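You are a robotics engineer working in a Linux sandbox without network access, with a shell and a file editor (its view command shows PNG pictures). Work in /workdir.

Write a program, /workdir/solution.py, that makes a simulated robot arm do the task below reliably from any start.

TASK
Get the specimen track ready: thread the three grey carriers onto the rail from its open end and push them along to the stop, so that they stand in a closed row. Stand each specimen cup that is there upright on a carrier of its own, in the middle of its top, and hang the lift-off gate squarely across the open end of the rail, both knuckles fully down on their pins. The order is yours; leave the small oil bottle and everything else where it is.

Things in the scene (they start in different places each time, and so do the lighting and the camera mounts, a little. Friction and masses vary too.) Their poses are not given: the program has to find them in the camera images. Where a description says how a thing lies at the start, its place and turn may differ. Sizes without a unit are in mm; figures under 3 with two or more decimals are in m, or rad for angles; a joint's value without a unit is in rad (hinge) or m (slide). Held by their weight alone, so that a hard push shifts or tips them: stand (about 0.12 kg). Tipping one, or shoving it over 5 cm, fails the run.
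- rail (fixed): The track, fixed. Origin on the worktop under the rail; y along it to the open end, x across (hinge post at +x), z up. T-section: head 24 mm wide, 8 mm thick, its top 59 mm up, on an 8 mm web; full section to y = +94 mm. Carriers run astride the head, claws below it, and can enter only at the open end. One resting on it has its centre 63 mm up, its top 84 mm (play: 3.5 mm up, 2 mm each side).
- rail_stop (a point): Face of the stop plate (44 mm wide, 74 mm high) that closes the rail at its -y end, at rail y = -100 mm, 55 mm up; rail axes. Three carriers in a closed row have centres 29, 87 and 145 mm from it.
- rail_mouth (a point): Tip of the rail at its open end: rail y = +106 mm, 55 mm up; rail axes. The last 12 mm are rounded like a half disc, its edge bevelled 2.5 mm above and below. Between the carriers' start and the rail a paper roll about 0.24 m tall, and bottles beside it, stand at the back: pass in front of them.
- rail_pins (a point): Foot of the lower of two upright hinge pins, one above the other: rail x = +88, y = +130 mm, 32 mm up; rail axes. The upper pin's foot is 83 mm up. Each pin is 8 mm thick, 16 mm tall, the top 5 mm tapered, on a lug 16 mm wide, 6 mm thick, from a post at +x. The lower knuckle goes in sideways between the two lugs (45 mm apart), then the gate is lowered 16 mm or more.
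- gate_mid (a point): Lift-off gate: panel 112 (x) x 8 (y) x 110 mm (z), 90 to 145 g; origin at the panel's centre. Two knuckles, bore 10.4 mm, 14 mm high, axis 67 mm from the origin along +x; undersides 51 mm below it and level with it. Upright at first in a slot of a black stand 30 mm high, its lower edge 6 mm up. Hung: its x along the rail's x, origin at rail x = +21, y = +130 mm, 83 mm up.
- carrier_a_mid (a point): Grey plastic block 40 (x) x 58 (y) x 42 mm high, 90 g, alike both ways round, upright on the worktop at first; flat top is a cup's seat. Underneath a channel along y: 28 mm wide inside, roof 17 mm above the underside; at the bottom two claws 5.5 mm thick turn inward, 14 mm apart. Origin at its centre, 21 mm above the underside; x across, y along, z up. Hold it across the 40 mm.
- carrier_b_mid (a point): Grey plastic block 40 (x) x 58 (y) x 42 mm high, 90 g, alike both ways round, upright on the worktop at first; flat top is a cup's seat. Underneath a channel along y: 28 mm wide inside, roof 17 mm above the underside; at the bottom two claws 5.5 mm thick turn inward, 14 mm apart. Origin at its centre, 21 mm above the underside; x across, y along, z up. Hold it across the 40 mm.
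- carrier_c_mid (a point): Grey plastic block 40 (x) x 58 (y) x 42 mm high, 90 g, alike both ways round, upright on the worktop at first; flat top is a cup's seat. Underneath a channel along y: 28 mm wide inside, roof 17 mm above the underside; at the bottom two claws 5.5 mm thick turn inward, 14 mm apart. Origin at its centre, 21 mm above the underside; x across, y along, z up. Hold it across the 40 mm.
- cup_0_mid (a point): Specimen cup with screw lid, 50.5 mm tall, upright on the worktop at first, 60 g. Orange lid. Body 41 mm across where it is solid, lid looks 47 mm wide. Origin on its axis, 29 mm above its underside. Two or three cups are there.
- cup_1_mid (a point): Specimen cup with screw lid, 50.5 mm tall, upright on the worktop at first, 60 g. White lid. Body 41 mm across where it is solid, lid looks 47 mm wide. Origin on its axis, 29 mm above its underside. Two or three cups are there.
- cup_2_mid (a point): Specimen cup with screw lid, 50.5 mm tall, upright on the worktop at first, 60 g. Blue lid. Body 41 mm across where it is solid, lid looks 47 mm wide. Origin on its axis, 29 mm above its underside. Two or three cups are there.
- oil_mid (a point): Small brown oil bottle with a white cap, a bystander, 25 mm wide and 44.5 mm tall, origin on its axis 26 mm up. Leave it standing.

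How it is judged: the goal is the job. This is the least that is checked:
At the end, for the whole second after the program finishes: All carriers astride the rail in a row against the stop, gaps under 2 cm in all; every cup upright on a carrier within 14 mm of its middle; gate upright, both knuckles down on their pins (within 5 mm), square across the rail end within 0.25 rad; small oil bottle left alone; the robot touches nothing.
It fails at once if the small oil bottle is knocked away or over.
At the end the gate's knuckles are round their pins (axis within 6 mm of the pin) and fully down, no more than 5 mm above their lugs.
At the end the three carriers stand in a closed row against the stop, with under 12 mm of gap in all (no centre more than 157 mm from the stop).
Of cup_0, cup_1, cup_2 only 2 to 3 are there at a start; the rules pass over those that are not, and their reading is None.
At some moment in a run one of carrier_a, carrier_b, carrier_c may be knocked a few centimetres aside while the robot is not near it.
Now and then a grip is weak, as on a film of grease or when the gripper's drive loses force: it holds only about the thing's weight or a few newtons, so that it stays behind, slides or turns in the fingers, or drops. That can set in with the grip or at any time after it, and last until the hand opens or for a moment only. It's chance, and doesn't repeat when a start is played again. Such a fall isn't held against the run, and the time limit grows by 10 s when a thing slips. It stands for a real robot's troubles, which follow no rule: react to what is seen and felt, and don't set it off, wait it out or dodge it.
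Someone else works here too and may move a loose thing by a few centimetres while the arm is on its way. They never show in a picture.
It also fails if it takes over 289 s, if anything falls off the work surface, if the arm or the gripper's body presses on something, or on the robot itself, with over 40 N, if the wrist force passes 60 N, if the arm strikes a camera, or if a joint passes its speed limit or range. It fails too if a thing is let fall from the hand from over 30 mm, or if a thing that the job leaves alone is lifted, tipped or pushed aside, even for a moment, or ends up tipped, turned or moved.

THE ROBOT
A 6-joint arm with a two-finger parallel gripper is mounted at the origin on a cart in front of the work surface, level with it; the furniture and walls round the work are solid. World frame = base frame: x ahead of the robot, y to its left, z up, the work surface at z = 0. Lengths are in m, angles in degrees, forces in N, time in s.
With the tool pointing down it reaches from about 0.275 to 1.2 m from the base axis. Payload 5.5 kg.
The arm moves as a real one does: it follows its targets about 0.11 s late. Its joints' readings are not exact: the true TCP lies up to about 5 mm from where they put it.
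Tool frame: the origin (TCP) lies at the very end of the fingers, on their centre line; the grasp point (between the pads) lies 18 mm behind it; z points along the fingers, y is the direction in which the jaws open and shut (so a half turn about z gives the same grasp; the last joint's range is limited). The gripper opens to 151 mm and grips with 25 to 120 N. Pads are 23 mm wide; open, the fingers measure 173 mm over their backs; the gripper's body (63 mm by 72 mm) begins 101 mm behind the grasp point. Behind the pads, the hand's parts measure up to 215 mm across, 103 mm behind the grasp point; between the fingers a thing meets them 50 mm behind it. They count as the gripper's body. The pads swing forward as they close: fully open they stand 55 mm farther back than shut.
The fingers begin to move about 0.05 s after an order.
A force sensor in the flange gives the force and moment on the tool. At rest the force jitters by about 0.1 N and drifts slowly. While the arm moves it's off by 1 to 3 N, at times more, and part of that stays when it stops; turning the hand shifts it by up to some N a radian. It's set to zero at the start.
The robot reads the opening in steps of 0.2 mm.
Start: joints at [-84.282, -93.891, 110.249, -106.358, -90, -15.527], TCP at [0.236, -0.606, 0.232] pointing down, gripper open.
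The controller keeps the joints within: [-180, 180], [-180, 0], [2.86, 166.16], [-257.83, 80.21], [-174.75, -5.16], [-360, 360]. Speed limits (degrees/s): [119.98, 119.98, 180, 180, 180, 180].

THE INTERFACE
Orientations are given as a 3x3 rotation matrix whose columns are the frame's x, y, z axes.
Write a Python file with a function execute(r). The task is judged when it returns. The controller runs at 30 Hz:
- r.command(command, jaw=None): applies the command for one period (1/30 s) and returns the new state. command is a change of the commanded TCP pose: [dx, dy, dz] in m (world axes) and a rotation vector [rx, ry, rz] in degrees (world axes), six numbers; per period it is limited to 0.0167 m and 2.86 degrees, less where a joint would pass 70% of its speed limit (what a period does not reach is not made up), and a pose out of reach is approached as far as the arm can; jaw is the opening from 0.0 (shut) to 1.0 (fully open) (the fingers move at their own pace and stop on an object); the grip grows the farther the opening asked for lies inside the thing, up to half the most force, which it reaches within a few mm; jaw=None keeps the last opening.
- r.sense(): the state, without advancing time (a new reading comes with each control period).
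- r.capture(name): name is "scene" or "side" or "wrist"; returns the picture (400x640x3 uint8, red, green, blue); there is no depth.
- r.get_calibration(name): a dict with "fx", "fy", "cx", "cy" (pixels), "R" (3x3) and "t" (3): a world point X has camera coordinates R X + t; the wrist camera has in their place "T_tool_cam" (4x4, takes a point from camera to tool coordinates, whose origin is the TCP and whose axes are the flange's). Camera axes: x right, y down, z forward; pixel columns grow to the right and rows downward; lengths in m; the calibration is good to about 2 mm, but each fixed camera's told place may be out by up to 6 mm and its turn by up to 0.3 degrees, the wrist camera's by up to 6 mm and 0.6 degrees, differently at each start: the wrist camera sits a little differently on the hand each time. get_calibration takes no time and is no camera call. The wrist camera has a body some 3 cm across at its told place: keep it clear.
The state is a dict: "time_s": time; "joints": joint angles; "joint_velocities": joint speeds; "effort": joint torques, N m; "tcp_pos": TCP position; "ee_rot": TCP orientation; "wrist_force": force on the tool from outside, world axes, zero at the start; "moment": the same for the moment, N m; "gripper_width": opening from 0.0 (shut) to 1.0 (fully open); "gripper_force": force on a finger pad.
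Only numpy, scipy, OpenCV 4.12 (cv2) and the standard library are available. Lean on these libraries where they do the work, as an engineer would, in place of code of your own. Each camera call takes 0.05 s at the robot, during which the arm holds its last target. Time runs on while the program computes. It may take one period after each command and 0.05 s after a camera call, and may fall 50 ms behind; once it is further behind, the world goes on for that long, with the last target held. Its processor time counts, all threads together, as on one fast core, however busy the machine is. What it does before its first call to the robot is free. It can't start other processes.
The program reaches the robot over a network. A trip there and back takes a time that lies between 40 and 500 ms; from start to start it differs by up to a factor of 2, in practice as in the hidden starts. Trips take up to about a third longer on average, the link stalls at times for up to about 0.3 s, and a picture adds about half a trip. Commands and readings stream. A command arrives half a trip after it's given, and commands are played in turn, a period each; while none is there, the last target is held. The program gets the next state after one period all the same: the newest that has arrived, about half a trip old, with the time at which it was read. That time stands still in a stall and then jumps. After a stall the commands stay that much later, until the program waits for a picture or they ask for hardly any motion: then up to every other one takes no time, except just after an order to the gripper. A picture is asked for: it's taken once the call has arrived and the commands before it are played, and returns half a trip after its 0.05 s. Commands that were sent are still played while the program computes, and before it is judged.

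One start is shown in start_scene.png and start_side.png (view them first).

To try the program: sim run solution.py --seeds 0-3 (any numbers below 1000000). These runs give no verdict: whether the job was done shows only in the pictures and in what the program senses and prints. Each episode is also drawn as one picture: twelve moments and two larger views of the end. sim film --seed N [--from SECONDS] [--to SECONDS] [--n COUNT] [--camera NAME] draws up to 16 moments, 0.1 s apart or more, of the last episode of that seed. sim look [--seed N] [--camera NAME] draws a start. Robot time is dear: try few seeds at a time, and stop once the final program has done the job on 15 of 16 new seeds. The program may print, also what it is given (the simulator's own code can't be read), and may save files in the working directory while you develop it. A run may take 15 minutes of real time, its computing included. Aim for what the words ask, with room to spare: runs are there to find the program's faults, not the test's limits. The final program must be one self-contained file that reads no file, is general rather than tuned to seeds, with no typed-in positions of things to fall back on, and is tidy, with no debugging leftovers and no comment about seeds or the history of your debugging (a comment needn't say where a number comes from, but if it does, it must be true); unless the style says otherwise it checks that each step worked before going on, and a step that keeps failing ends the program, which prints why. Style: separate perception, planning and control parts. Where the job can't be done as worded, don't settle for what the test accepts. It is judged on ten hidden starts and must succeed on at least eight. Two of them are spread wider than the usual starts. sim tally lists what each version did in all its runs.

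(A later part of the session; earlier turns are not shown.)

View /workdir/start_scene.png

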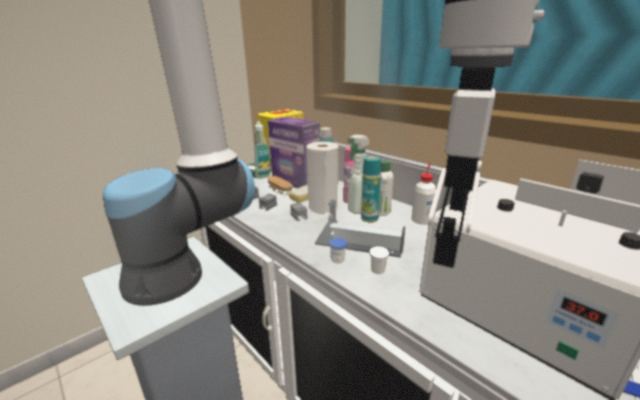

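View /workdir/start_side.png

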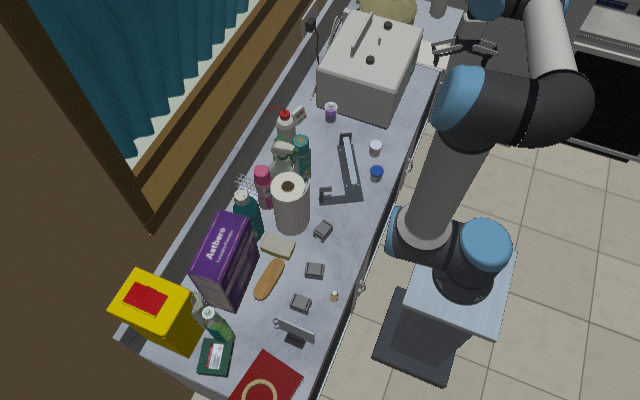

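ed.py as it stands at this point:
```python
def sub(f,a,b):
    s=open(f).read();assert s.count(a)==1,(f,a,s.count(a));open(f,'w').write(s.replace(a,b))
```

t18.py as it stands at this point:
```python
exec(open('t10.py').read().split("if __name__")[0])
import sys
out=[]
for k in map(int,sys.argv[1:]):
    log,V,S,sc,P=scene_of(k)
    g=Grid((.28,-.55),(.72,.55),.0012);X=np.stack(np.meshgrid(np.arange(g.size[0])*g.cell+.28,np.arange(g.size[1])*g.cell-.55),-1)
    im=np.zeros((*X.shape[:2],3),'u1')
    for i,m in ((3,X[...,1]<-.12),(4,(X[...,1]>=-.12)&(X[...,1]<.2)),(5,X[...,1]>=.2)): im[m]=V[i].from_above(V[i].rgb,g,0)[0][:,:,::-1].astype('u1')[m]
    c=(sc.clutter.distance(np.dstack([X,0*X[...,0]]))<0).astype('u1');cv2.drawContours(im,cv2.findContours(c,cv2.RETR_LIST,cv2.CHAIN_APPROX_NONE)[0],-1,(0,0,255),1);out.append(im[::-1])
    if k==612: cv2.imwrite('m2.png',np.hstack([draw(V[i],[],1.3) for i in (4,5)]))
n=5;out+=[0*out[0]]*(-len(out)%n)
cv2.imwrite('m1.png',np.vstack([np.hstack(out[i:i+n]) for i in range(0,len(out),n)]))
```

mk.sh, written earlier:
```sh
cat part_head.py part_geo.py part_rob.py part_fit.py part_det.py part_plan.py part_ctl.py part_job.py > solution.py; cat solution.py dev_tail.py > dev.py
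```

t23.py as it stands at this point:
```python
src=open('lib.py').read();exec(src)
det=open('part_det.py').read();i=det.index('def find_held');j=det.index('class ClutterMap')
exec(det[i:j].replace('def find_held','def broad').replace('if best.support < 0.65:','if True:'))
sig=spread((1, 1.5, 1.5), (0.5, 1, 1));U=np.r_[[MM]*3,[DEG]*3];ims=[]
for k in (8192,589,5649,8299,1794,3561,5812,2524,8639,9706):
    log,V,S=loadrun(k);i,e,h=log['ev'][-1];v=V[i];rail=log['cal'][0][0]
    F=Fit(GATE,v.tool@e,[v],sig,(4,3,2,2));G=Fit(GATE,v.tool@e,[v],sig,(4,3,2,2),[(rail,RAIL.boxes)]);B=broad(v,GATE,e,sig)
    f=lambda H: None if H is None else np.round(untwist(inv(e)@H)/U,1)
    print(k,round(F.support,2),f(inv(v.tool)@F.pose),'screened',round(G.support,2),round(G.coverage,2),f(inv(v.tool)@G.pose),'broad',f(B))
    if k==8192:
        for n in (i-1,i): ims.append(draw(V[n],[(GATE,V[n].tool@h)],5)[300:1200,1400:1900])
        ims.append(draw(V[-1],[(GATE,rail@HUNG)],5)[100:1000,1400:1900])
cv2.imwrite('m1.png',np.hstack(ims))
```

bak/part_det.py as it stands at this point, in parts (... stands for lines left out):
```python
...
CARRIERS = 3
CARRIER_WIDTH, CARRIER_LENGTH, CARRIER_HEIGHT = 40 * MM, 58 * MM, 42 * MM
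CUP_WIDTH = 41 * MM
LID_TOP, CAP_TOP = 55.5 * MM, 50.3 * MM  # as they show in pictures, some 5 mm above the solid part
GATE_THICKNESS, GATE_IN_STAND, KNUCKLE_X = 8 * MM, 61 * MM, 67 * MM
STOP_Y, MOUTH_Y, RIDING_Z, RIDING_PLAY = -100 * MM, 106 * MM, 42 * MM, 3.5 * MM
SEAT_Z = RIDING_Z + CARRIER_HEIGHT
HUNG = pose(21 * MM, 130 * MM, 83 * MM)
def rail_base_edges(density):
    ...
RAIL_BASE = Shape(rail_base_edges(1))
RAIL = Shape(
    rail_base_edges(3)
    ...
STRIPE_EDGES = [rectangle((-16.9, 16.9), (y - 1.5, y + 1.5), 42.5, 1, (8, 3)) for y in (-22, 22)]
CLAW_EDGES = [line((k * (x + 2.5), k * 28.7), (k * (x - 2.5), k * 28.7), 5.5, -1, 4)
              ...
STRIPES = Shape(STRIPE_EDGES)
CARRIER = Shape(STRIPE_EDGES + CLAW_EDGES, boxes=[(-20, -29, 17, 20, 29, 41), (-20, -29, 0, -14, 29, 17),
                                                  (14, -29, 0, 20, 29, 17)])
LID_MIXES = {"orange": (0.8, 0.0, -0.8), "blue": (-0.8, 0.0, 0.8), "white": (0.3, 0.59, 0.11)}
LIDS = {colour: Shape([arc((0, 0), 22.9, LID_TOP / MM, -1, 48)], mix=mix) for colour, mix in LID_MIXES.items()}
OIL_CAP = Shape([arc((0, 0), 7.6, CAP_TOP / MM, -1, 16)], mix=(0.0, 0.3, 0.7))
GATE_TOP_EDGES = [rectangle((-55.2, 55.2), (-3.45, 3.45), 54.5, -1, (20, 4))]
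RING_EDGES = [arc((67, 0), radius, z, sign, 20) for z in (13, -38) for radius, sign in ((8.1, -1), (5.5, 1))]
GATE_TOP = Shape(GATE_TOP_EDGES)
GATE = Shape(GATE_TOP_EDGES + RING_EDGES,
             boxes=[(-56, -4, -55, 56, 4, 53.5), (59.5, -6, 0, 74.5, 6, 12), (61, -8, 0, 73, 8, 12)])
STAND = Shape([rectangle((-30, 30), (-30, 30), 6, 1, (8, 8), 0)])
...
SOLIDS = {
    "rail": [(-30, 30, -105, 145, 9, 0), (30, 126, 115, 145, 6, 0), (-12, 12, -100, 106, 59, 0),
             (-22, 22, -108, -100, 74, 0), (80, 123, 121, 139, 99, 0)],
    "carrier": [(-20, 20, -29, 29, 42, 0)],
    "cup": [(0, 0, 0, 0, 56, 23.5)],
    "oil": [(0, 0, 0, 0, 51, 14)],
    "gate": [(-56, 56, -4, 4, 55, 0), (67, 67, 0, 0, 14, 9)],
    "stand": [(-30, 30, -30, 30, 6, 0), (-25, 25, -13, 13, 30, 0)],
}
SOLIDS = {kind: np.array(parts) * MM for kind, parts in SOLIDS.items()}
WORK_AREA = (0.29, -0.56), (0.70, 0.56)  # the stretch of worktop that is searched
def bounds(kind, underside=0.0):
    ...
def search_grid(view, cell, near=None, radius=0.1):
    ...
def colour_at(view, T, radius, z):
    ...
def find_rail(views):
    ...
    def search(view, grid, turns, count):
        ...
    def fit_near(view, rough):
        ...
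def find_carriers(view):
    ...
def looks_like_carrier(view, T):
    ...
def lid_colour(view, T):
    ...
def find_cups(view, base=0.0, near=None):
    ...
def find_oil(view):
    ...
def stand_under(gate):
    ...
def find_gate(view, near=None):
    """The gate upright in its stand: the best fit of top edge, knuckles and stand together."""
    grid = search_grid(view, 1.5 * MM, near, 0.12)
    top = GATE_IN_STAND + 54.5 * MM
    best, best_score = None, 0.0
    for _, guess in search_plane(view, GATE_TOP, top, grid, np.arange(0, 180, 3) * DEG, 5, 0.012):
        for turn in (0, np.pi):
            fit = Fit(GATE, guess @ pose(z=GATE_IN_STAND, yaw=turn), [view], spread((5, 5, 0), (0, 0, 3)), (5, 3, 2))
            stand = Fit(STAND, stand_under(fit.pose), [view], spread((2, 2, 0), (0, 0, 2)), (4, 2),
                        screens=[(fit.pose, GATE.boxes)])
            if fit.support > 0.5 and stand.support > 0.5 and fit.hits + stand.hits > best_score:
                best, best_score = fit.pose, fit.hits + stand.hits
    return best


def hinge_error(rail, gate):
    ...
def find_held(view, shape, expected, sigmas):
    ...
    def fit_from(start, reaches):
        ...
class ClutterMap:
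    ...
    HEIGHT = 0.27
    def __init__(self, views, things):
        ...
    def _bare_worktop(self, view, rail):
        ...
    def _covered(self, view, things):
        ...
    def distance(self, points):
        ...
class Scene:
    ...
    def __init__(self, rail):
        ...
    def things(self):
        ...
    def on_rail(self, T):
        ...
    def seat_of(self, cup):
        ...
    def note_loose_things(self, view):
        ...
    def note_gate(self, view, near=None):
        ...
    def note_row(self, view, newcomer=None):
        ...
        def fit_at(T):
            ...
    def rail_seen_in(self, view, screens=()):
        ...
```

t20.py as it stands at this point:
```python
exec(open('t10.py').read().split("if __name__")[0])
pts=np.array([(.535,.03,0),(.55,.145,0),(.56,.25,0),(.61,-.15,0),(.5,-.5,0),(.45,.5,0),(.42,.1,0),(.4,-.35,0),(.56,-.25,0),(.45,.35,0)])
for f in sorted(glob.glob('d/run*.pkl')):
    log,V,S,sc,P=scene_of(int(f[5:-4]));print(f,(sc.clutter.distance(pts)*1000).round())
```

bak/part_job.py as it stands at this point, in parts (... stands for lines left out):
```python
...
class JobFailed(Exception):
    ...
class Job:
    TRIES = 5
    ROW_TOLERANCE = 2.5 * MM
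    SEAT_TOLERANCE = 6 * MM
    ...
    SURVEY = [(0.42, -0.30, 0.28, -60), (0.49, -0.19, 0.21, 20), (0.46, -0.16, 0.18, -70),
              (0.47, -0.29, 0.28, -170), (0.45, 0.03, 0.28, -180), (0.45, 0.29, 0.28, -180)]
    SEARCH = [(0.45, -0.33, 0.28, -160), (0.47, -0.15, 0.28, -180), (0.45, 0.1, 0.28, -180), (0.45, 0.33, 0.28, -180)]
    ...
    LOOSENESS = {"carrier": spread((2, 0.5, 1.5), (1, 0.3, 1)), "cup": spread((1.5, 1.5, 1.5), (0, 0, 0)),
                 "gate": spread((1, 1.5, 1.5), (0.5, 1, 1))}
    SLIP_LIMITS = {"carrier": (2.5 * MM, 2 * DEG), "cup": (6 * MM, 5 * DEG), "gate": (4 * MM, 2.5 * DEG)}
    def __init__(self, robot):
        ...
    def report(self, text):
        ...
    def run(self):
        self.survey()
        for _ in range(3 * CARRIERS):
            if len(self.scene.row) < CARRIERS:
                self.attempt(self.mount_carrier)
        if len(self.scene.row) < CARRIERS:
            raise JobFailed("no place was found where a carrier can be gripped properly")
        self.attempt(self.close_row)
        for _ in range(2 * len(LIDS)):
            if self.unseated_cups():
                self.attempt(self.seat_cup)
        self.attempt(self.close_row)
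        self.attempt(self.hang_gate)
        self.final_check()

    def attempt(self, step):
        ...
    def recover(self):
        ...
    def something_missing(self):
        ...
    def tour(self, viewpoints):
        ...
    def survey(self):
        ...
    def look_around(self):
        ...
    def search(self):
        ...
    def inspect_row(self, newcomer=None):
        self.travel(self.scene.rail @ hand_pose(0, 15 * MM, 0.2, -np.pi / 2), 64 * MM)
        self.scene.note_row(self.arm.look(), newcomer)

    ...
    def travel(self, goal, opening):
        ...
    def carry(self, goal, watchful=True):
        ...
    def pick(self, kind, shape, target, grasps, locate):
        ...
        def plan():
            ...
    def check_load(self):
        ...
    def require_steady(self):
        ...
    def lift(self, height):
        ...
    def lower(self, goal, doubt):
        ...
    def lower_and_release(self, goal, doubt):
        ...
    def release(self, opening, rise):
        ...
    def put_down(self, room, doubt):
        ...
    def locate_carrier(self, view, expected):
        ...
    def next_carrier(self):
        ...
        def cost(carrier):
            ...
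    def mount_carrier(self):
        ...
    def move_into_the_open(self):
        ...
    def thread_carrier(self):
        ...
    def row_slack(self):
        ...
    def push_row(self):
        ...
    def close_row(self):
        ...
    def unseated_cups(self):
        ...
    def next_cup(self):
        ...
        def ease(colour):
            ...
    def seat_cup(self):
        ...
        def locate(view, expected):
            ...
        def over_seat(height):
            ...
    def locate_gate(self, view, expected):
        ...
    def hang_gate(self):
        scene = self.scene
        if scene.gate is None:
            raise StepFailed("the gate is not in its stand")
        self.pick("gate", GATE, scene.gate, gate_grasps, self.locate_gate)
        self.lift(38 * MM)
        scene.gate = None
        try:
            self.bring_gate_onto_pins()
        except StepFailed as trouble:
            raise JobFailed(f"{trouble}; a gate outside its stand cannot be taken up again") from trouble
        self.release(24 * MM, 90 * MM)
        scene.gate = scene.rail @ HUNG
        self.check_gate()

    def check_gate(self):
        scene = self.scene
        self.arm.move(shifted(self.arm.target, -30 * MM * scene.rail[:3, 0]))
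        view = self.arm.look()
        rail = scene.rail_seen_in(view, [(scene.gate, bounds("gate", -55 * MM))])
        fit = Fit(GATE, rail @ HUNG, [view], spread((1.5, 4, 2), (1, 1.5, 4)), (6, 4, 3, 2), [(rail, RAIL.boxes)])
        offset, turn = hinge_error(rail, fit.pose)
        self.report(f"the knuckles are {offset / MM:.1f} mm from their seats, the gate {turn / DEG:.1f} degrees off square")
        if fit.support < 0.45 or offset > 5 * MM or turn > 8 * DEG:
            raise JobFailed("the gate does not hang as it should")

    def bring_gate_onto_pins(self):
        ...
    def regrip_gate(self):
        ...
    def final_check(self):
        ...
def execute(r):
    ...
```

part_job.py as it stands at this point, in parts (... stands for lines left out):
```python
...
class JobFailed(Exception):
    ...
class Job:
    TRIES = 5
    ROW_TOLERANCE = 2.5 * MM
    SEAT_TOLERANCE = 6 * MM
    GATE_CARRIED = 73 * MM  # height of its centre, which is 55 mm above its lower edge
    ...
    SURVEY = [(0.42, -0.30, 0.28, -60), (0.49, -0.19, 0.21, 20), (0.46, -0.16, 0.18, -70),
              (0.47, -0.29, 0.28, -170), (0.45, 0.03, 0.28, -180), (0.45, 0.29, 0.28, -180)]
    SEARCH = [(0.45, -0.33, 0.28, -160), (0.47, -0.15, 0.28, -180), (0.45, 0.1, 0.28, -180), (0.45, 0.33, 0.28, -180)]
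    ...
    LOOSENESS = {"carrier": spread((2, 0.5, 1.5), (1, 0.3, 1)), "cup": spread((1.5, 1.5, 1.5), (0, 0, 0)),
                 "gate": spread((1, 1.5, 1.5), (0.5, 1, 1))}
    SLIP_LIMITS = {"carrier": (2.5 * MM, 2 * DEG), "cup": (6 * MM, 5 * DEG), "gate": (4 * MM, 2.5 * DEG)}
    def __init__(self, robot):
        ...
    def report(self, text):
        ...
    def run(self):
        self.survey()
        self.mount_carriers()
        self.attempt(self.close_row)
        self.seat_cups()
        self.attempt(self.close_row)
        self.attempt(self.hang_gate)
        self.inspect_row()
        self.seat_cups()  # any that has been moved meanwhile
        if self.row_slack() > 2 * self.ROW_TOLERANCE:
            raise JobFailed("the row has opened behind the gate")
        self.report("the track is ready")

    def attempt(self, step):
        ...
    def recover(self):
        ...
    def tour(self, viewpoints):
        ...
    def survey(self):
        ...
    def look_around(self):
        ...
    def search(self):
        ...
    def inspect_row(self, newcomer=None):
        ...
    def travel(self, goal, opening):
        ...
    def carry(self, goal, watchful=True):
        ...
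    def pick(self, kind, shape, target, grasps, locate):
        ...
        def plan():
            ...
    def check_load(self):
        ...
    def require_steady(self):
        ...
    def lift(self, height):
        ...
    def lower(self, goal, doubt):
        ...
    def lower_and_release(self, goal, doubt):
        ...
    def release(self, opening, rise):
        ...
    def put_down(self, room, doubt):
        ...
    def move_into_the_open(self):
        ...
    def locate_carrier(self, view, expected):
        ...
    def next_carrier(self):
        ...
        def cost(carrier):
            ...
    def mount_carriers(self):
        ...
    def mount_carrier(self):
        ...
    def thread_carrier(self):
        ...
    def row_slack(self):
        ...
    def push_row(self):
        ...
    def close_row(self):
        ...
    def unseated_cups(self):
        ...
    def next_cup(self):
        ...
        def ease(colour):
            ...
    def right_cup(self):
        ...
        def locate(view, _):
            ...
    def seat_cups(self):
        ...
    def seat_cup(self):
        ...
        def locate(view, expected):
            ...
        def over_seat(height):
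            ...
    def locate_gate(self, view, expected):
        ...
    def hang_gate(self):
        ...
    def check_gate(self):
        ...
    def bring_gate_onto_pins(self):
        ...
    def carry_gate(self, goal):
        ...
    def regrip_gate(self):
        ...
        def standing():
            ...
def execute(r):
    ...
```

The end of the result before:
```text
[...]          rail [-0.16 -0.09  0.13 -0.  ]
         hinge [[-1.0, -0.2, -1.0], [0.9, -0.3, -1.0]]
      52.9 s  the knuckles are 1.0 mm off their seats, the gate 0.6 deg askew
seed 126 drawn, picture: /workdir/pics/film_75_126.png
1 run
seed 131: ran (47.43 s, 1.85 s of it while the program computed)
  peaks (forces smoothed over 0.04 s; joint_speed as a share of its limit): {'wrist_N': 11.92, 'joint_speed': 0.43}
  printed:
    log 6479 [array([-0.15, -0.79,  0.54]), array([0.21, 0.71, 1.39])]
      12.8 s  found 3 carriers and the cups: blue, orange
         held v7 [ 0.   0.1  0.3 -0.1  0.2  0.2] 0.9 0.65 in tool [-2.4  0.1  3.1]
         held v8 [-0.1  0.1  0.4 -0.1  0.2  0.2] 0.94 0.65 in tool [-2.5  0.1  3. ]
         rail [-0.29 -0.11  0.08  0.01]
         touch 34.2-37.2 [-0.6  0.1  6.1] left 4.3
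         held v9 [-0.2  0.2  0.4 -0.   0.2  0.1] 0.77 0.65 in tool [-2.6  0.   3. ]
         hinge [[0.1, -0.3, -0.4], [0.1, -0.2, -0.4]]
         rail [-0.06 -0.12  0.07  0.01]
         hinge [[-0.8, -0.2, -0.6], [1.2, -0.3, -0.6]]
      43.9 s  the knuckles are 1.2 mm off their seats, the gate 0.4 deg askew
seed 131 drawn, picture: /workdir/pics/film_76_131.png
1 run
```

```bash
cd /workdir && cat > t25.py <<'E'
exec(open('lib.py').read())
def table(v,G):
    r=[]
    for turn in (0,np.pi):
        fit=Fit(GATE,G@pose(yaw=turn),[v],spread((5,5,0),(0,0,3)),(5,3,2));st=Fit(STAND,stand_under(fit.pose),[v],spread((2,2,0),(0,0,2)),(4,2),screens=[(fit.pose,GATE.boxes)])
        r.append((int(fit.hits),int(fit.visible),int(st.hits),int(st.visible)))
    return r
log,V,S=loadrun(6444);ims=[]
G=find_gate(V[5])
for i in (5,6,7,8):
    v=V[i];g=find_gate(v,G[:2,3]);print(i,pp(v.tool),None if g is None else pp(g),table(v,G))
    u=(v.pixels(G[:3,3])*3).astype(int);im=cv2.copyMakeBorder(draw(v,[(GATE,G),(GATE,G@pose(yaw=np.pi))],3),300,300,300,300,0);ims.append(im[u[1]:u[1]+600,u[0]+80:u[0]+520])
cv2.imwrite('m1.png',np.hstack(ims))
E
python3 t25.py
```

View /workdir/m1.png

```text
5 [ 447.62  291.21  279.5  -180.  ] [439.28 359.6   61.    20.16] [(52, 63, 26, 27), (28, 84, 27, 27)]
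6 [441.12 360.27 150.97  20.15] [ 433.29  357.62   61.   -159.74] [(77, 79, 22, 28), (37, 60, 22, 28)]
7 [ 431.42  356.93  151.   -159.73] [439.48 359.79  61.    20.01] [(50, 60, 22, 28), (28, 82, 22, 28)]
8 [441.39 360.48 151.    19.99] [439.6  360.05  61.    19.81] [(74, 79, 22, 28), (37, 60, 22, 28)]
```

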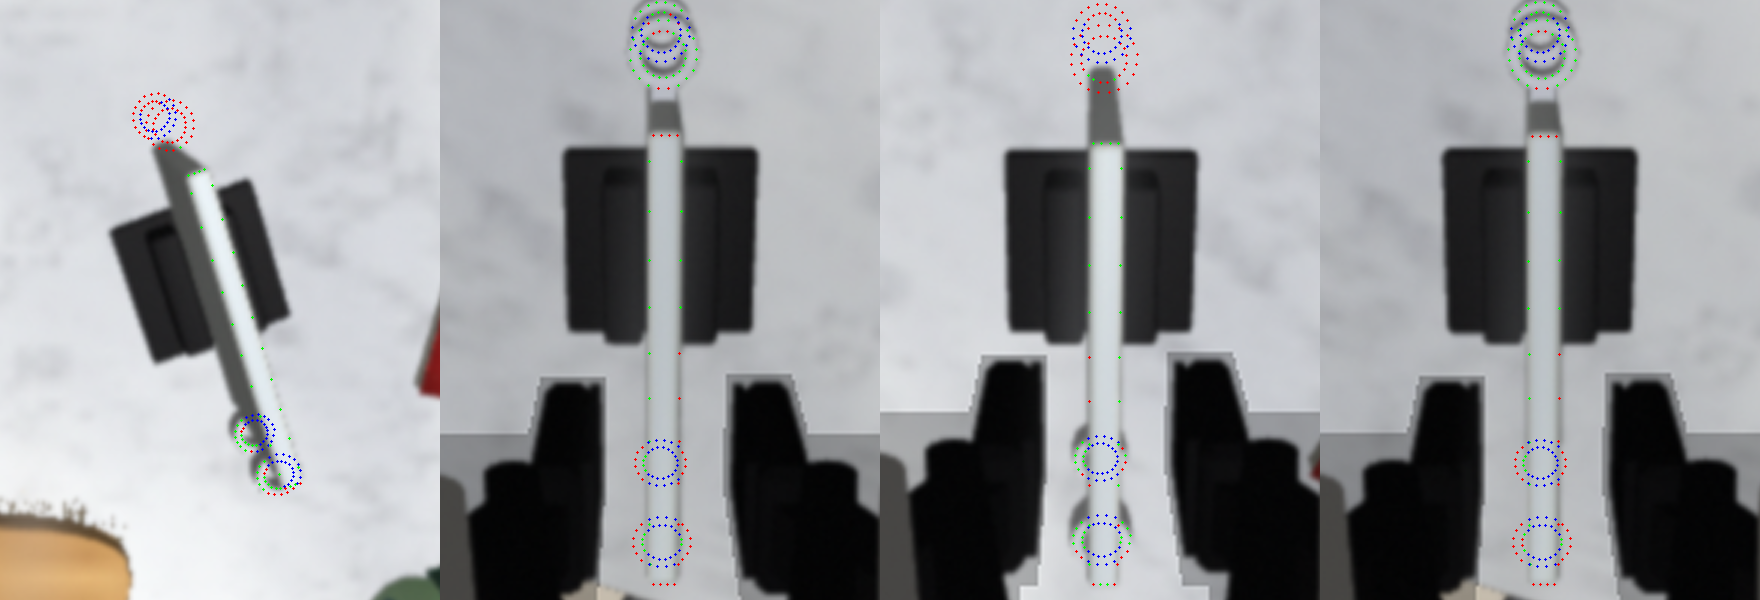

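```bash
cd /workdir && python3 - <<'E'
from ed import sub
D='part_det.py'
sub(D,'''    best, best_score = None, 0.0
    for _, guess in search_plane(view, GATE_TOP, top, grid, np.arange(0, 180, 3) * DEG, 5, 0.012):
        for turn in (0, np.pi):
            fit = Fit(GATE, guess @ pose(z=GATE_IN_STAND, yaw=turn), [view], spread((5, 5, 0), (0, 0, 3)), (5, 3, 2))
''','''    # The search cannot tell the gate's ends apart, and places it poorly along its length.
    starts = [pose(along, 0, GATE_IN_STAND, turn) for along in np.arange(-12, 13, 4) * MM for turn in (0, np.pi)]
    best, best_score = None, 0.0
    for _, guess in search_plane(view, GATE_TOP, top, grid, np.arange(0, 180, 3) * DEG, 5, 0.012):
        for start in starts:
            fit = Fit(GATE, guess @ start, [view], spread((5, 5, 0), (0, 0, 3)), (5, 3, 2))
            if fit.support < 0.5:
                continue
''')
sub(D,'if fit.support > 0.5 and stand.support > 0.5 and','if stand.support > 0.5 and')
E
sh mk.sh; cat > t26.py <<'E'
exec(open('lib.py').read())
for f in sorted(glob.glob('d/run*.pkl')):
    k=int(f[5:-4])
    if k<4: continue
    log,V,S=loadrun(k)
    if not log['cal']: continue
    G=find_gate(V[5]);first=min([i for i,e,h in log['ev'] if V[i].opening<.02],default=len(V));r=[];tt=0
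    for i,v in enumerate(V[:first]):
        if i>5 and gap(G,v.tool)<.16 and v.opening>.02:
            t=time.process_time();g=find_gate(v,G[:2,3]);tt=max(tt,time.process_time()-t);r.append(None if g is None else (pp(g)-pp(G))[[0,1,3]].round(1).tolist())
    print(k,round(tt,2),r)
    if first<len(V) and V[-1].tool[2,3]>.19 and V[-2].opening<.03 and k!=3530:
        sc=Scene(log['cal'][0][0]);rail=sc.rail_seen_in(V[-2],[(sc.rail@HUNG,bounds('gate',-.055))])
        for vs in ([V[-2]],V[-2:]):
            F=Fit(GATE, rail @ HUNG, vs, spread((1.5, 4, 2), (1, 1.5, 4)), (6, 4, 3, 2), [(rail, RAIL.boxes)]);kn=[(KNUCKLE_X,0,0),(KNUCKLE_X,0,-.051)]
            print('       ',round(F.support,2),F.visible,((apply(F.pose,kn)-apply(rail@HUNG,kn))@rail[:3,:3]*1000).round(1).tolist())
E
python3 t26.py
```

```text
1794 0.18 [None, [0.9, 0.2, -0.3]]
        0.9 68 [[-0.6, -0.2, -1.7], [-1.0, -0.3, -1.7]]
        0.98 84 [[0.0, -0.2, -0.5], [2.5, -0.4, -0.5]]
2524 0.17 [None, [0.7, 0.5, -0.3]]
3200 0.18 [None, [0.1, 0.4, -0.2], None, None, None, None, None, [0.7, 0.7, -0.3]]
        0.84 68 [[-0.5, -0.1, 2.7], [1.0, -0.5, 2.7]]
        0.91 86 [[-0.9, -0.2, -1.6], [1.1, -0.8, -1.6]]
3530 0.18 [[0.5, -0.5, -0.1], [1.1, -0.4, 0.1], [0.7, 0.4, -0.2]]
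3561 0.19 [None, None, [0.5, 0.4, -0.1]]
        0.97 68 [[-1.2, -0.2, -0.7], [0.4, -0.3, -0.7]]
        0.98 83 [[-1.2, -0.3, -1.6], [0.5, -0.3, -1.6]]
5649 0.19 [[0.3, -0.6, -0.2], [-0.0, -0.3, 0.1], [0.6, -0.6, 0.2], [0.4, -1.6, 1.4], [0.4, 0.4, -0.1]]
        0.97 68 [[-1.0, -0.3, -0.7], [0.6, -0.4, -0.7]]
        0.95 83 [[-1.0, -0.3, -1.6], [0.8, -0.5, -1.6]]
5812 0.18 [None, [0.0, -0.3, -0.1], [0.8, -0.1, 0.1], [0.2, 0.5, -0.2]]
        0.91 68 [[-1.0, -0.2, 0.5], [0.6, -0.2, 0.5]]
        0.98 83 [[-0.9, -0.2, -1.9], [0.7, -0.3, -1.9]]
5820 0.2 [None, None, [0.7, 0.5, -0.4]]
        0.96 68 [[-0.8, -0.1, -1.2], [1.0, -0.2, -1.1]]
        0.96 83 [[-1.0, -0.2, -2.0], [0.8, -0.3, -2.0]]
589 0.2 [[0.2, -0.1, 0.1], [0.0, -0.2, -0.0], [0.8, -0.2, 0.2], None, [0.3, 0.4, -0.2]]
        0.97 68 [[-0.8, -0.3, -0.5], [1.0, -0.3, -0.5]]
        0.98 84 [[-0.9, -0.3, -1.3], [1.1, -0.3, -1.3]]
6079 0.18 [None, None, [0.0, 0.0, 0.1], [0.0, -0.0, 0.1], [-0.0, 0.0, 0.1], [0.0, -0.0, 0.1], [-0.0, 0.0, 0.1], [0.0, 0.0, 0.1], [-0.0, 0.0, 0.1], [0.0, 0.1, 0.1], [-0.0, 0.0, 0.1], [0.0, 0.0, 0.1]]
6444 0.19 [[0.5, 0.5, -0.3], [0.2, 0.2, -0.1], [0.3, 0.4, -0.3]]
        0.97 68 [[-1.0, -0.2, -1.0], [0.9, -0.3, -1.0]]
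        0.94 84 [[-1.0, -0.3, -1.4], [1.0, -0.4, -1.3]]
6479 0.18 [[0.6, 0.6, -0.3]]
        0.94 68 [[-0.9, -0.2, -0.6], [1.2, -0.3, -0.6]]
        0.9 84 [[-0.8, -0.2, -1.3], [1.3, -0.4, -1.3]]
6560 0.2 [[0.5, -0.7, -0.3], [0.5, -1.1, -0.7], [-0.0, -0.1, 0.0], [-0.0, -0.1, -0.0], [0.0, -0.1, 0.0], [-0.0, -0.1, 0.0], [0.0, -0.1, -0.0], [-0.0, -0.1, 0.0], [0.0, -0.1, 0.0], [-0.0, -0.1, 0.0], [0.0, -0.1, 0.0], [-0.0, -0.1, 0.0]]
6745 0.19 [[0.8, 0.2, -0.3], None, [0.1, -0.1, -0.0], [0.1, -0.2, 0.0], [0.1, -0.3, 0.1], [0.1, -0.2, 0.0], [0.1, -0.3, 0.0], [0.1, -0.2, -0.0], [0.1, -0.3, 0.0], [0.1, -0.1, -0.0], [0.2, -0.2, 0.0], [0.1, -0.2, -0.0]]
8192 0.2 [[0.4, 0.0, -0.0], [-0.1, 0.5, 0.0]]
8299 0.2 [[0.4, 0.2, 0.2], None, [-0.2, 0.1, -0.0], [0.5, 0.5, -0.3]]
        0.96 68 [[-0.8, -0.2, -0.1], [1.1, -0.3, -0.1]]
        0.96 85 [[-0.8, -0.3, -1.6], [1.1, -0.6, -1.6]]
8419 0.19 [[0.3, -0.5, 0.3], [0.1, -0.5, 0.4], None, [0.2, 0.1, -0.0]]
8639 0.2 [[0.2, -0.5, -0.2], [1.2, -1.3, -0.4], [0.6, 0.3, -0.1]]
        0.87 68 [[-0.9, -0.2, -1.0], [0.9, -0.2, -1.0]]
        0.9 82 [[-0.9, -0.2, -1.3], [0.8, -0.1, -1.3]]
9252 0.18 [None, None, [0.1, -0.6, 0.3], None, None, [1.0, 0.4, -0.3]]
9492 0.19 [[0.3, -0.4, 0.8], None, [0.7, -0.1, -0.1]]
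        0.96 68 [[-0.7, 0.2, -0.4], [1.3, 0.0, -0.4]]
        0.95 84 [[-0.8, 0.1, -0.8], [1.2, -0.2, -0.7]]
9706 0.19 [None, [0.5, 0.5, -0.4]]
        0.97 68 [[-1.0, -0.2, -0.9], [0.7, -0.2, -0.9]]
        0.98 84 [[-1.0, -0.2, -1.6], [0.7, -0.1, -1.6]]
```

```bash
cd /workdir && python3 - <<'E'
from ed import sub
J='part_job.py'
sub(J,'''        self.attempt(self.hang_gate)
        self.inspect_row()
''','''        self.attempt(self.hang_gate)
        self.check_gate()
''')
sub(J,'''        scene.gate = scene.rail @ HUNG
        self.check_gate()

    def check_gate(self):
        scene = self.scene
''','''        scene.gate = scene.rail @ HUNG

    def check_gate(self):
        """Look at the hung gate from above, and from over the row, where its height shows."""
        scene = self.scene
''')
sub(J,'''        fit = Fit(GATE, rail @ HUNG, [view], spread((1.5, 4, 2), (1, 1.5, 4)), (6, 4, 3, 2), [(rail, RAIL.boxes)])
''','''        views = [view, self.inspect_row()]
        fit = Fit(GATE, rail @ HUNG, views, spread((1.5, 4, 2), (1, 1.5, 4)), (6, 4, 3, 2), [(rail, RAIL.boxes)])
''')
sub(J,'''        self.scene.note_row(self.arm.look(), newcomer)
''','''        view = self.arm.look()
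        self.scene.note_row(view, newcomer)
        return view
''')
E
sh mk.sh; mkdir -p d/old; ls d/run*.pkl > oldlogs.txt; sed 's/^        self.mount_carriers()$/        return/' dev.py > dev2.py && sim run dev2.py --seeds 200-215 2>&1 | grep -v "drawn\|peaks\|printed" | cut -c1-75 | paste - - - | awk '{$1=$1};1' | cut -c1-220
```

```text
seed 200: ran (16.0 s, 1.8 s of it while the program computed) log 6262 [array([-0.17, -0.79, 0.55]), array([0.21, 0.69, 1.4 ])] 12.8 s found 3 carriers and the cups: blue, orange, white
seed 201: ran (15.98 s, 1.82 s of it while the program computed) log 9131 [array([-0.17, -0.78, 0.52]), array([0.22, 0.7 , 1.41])] 12.8 s found 3 carriers and the cups: blue, orange, white
seed 202: ran (16.3 s, 1.88 s of it while the program computed) log 5471 [array([-0.16, -0.78, 0.51]), array([0.24, 0.7 , 1.4 ])] 13.1 s found 3 carriers and the cups: blue, orange, white
seed 203: ran (15.95 s, 1.84 s of it while the program computed) log 8911 [array([-0.14, -0.79, 0.56]), array([0.24, 0.69, 1.41])] 12.8 s found 3 carriers and the cups: blue, orange, white
seed 204: ran (15.98 s, 1.82 s of it while the program computed) log 9401 [array([-0.16, -0.76, 0.55]), array([0.22, 0.68, 1.38])] 12.8 s found 3 carriers and the cups: orange, white
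seed 205: ran (16.11 s, 1.95 s of it while the program computed) log 2118 [array([-0.16, -0.77, 0.54]), array([0.22, 0.71, 1.38])] 12.8 s found 3 carriers and the cups: blue, orange, white
seed 206: ran (16.15 s, 1.77 s of it while the program computed) log 5593 [array([-0.17, -0.78, 0.54]), array([0.24, 0.69, 1.4 ])] 13.0 s found 3 carriers and the cups: blue, white
seed 207: ran (15.82 s, 1.83 s of it while the program computed) log 4661 [array([-0.17, -0.78, 0.54]), array([0.21, 0.72, 1.39])] 12.7 s found 3 carriers and the cups: blue, orange, white
seed 208: ran (16.37 s, 1.82 s of it while the program computed) log 8312 [array([-0.15, -0.77, 0.56]), array([0.23, 0.69, 1.4 ])] 13.2 s found 3 carriers and the cups: blue, orange, white
seed 209: ran (16.07 s, 1.93 s of it while the program computed) log 6787 [array([-0.16, -0.76, 0.54]), array([0.21, 0.68, 1.38])] 12.8 s found 3 carriers and the cups: blue, orange
seed 210: ran (16.23 s, 1.88 s of it while the program computed) log 5424 [array([-0.17, -0.79, 0.52]), array([0.24, 0.68, 1.39])] 13.0 s found 3 carriers and the cups: orange, white
seed 211: ran (16.36 s, 1.82 s of it while the program computed) log 2482 [array([-0.15, -0.77, 0.55]), array([0.22, 0.7 , 1.38])] 13.2 s found 3 carriers and the cups: orange, white
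seed 212: ran (14.36 s, 0.35 s of it while the program computed) log 2623 [array([-0.17, -0.78, 0.55]), array([0.22, 0.69, 1.4 ])] Stopped: the rail was not found
seed 213: ran (16.15 s, 1.75 s of it while the program computed) log 5287 [array([-0.16, -0.78, 0.52]), array([0.21, 0.71, 1.42])] 13.0 s found 3 carriers and the cups: blue, white
seed 214: ran (15.85 s, 1.8 s of it while the program computed) log 7243 [array([-0.16, -0.77, 0.52]), array([0.23, 0.72, 1.41])] 12.7 s found 3 carriers and the cups: blue, orange, white
seed 215: ran (15.97 s, 1.91 s of it while the program computed) log 3083 [array([-0.17, -0.78, 0.53]), array([0.24, 0.69, 1.4 ])] 12.7 s found 3 carriers and the cups: blue, orange
16 run
```

```bash
cd /workdir && cat > t27.py <<'E'
exec(open('lib.py').read())
log,V,S=loadrun(2623);views=V[:5]
def search(view, grid, turns, count): return search_plane(view, RAIL_BASE, 3 * MM, grid, turns * DEG, count, 8 * MM)
R=[search(view, search_grid(view, 4 * MM), np.arange(0, 360, 3),1)[0] for view in views];print([(round(a,2),pp(b)) for a,b in R])
rough=max(R,key=lambda f:f[0])[1];ims=[]
for view in views:
    nearby = Grid(rough[:2, 3] - 0.035, rough[:2, 3] + 0.035, 2 * MM)
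    fits = [Fit(RAIL, g, [view], spread((5, 5, 5), (0.5, 0.5, 1)), (8, 5, 3, 2)) for _,g in search(view, nearby, yaw_of(rough) / DEG + np.arange(-4, 4.1, 1), 6)]
    f=max(fits,key=lambda f:f.hits);print(round(f.support,2),f.visible,pp(f.pose));ims.append(draw(view,[(RAIL,f.pose)],1))
ims.append(draw(V[5],[],1));cv2.imwrite('m2.png',np.vstack([np.hstack(ims[:3]),np.hstack(ims[3:])]))
E
python3 t27.py; python3 t18.py 6262 9131 5471 8911 9401 2118 5593 4661 8312 6787 5424 2482 5287 7243 3083; python3 -c "
import cv2;i=cv2.imread('/workdir/m1.png');cv2.imwrite('/workdir/m1.png',cv2.resize(i,None,fx=.72,fy=.72,interpolation=cv2.INTER_AREA))"
```

View /workdir/m2.png

View /workdir/m1.png

```text
[(0.78, array([ 542., -248.,    0.,   36.])), (0.81, array([ 530.  , -264.01,    0.  ,   36.  ])), (0.68, array([ 538.  , -246.02,    0.  ,   36.  ])), (0.63, array([ 554., -252.,    0.,   36.])), (0.92, array([ 554.  , -260.01,    0.  ,   36.  ]))]
1.0 144 [ 537.72 -248.04    2.17   36.42]
1.0 152 [ 532.28 -258.36    3.14   36.46]
0.97 116 [ 541.   -248.54    2.42   36.39]
0.92 131 [ 550.96 -258.4     1.83   36.53]
0.95 179 [ 553.78 -260.57    5.34   36.49]
```

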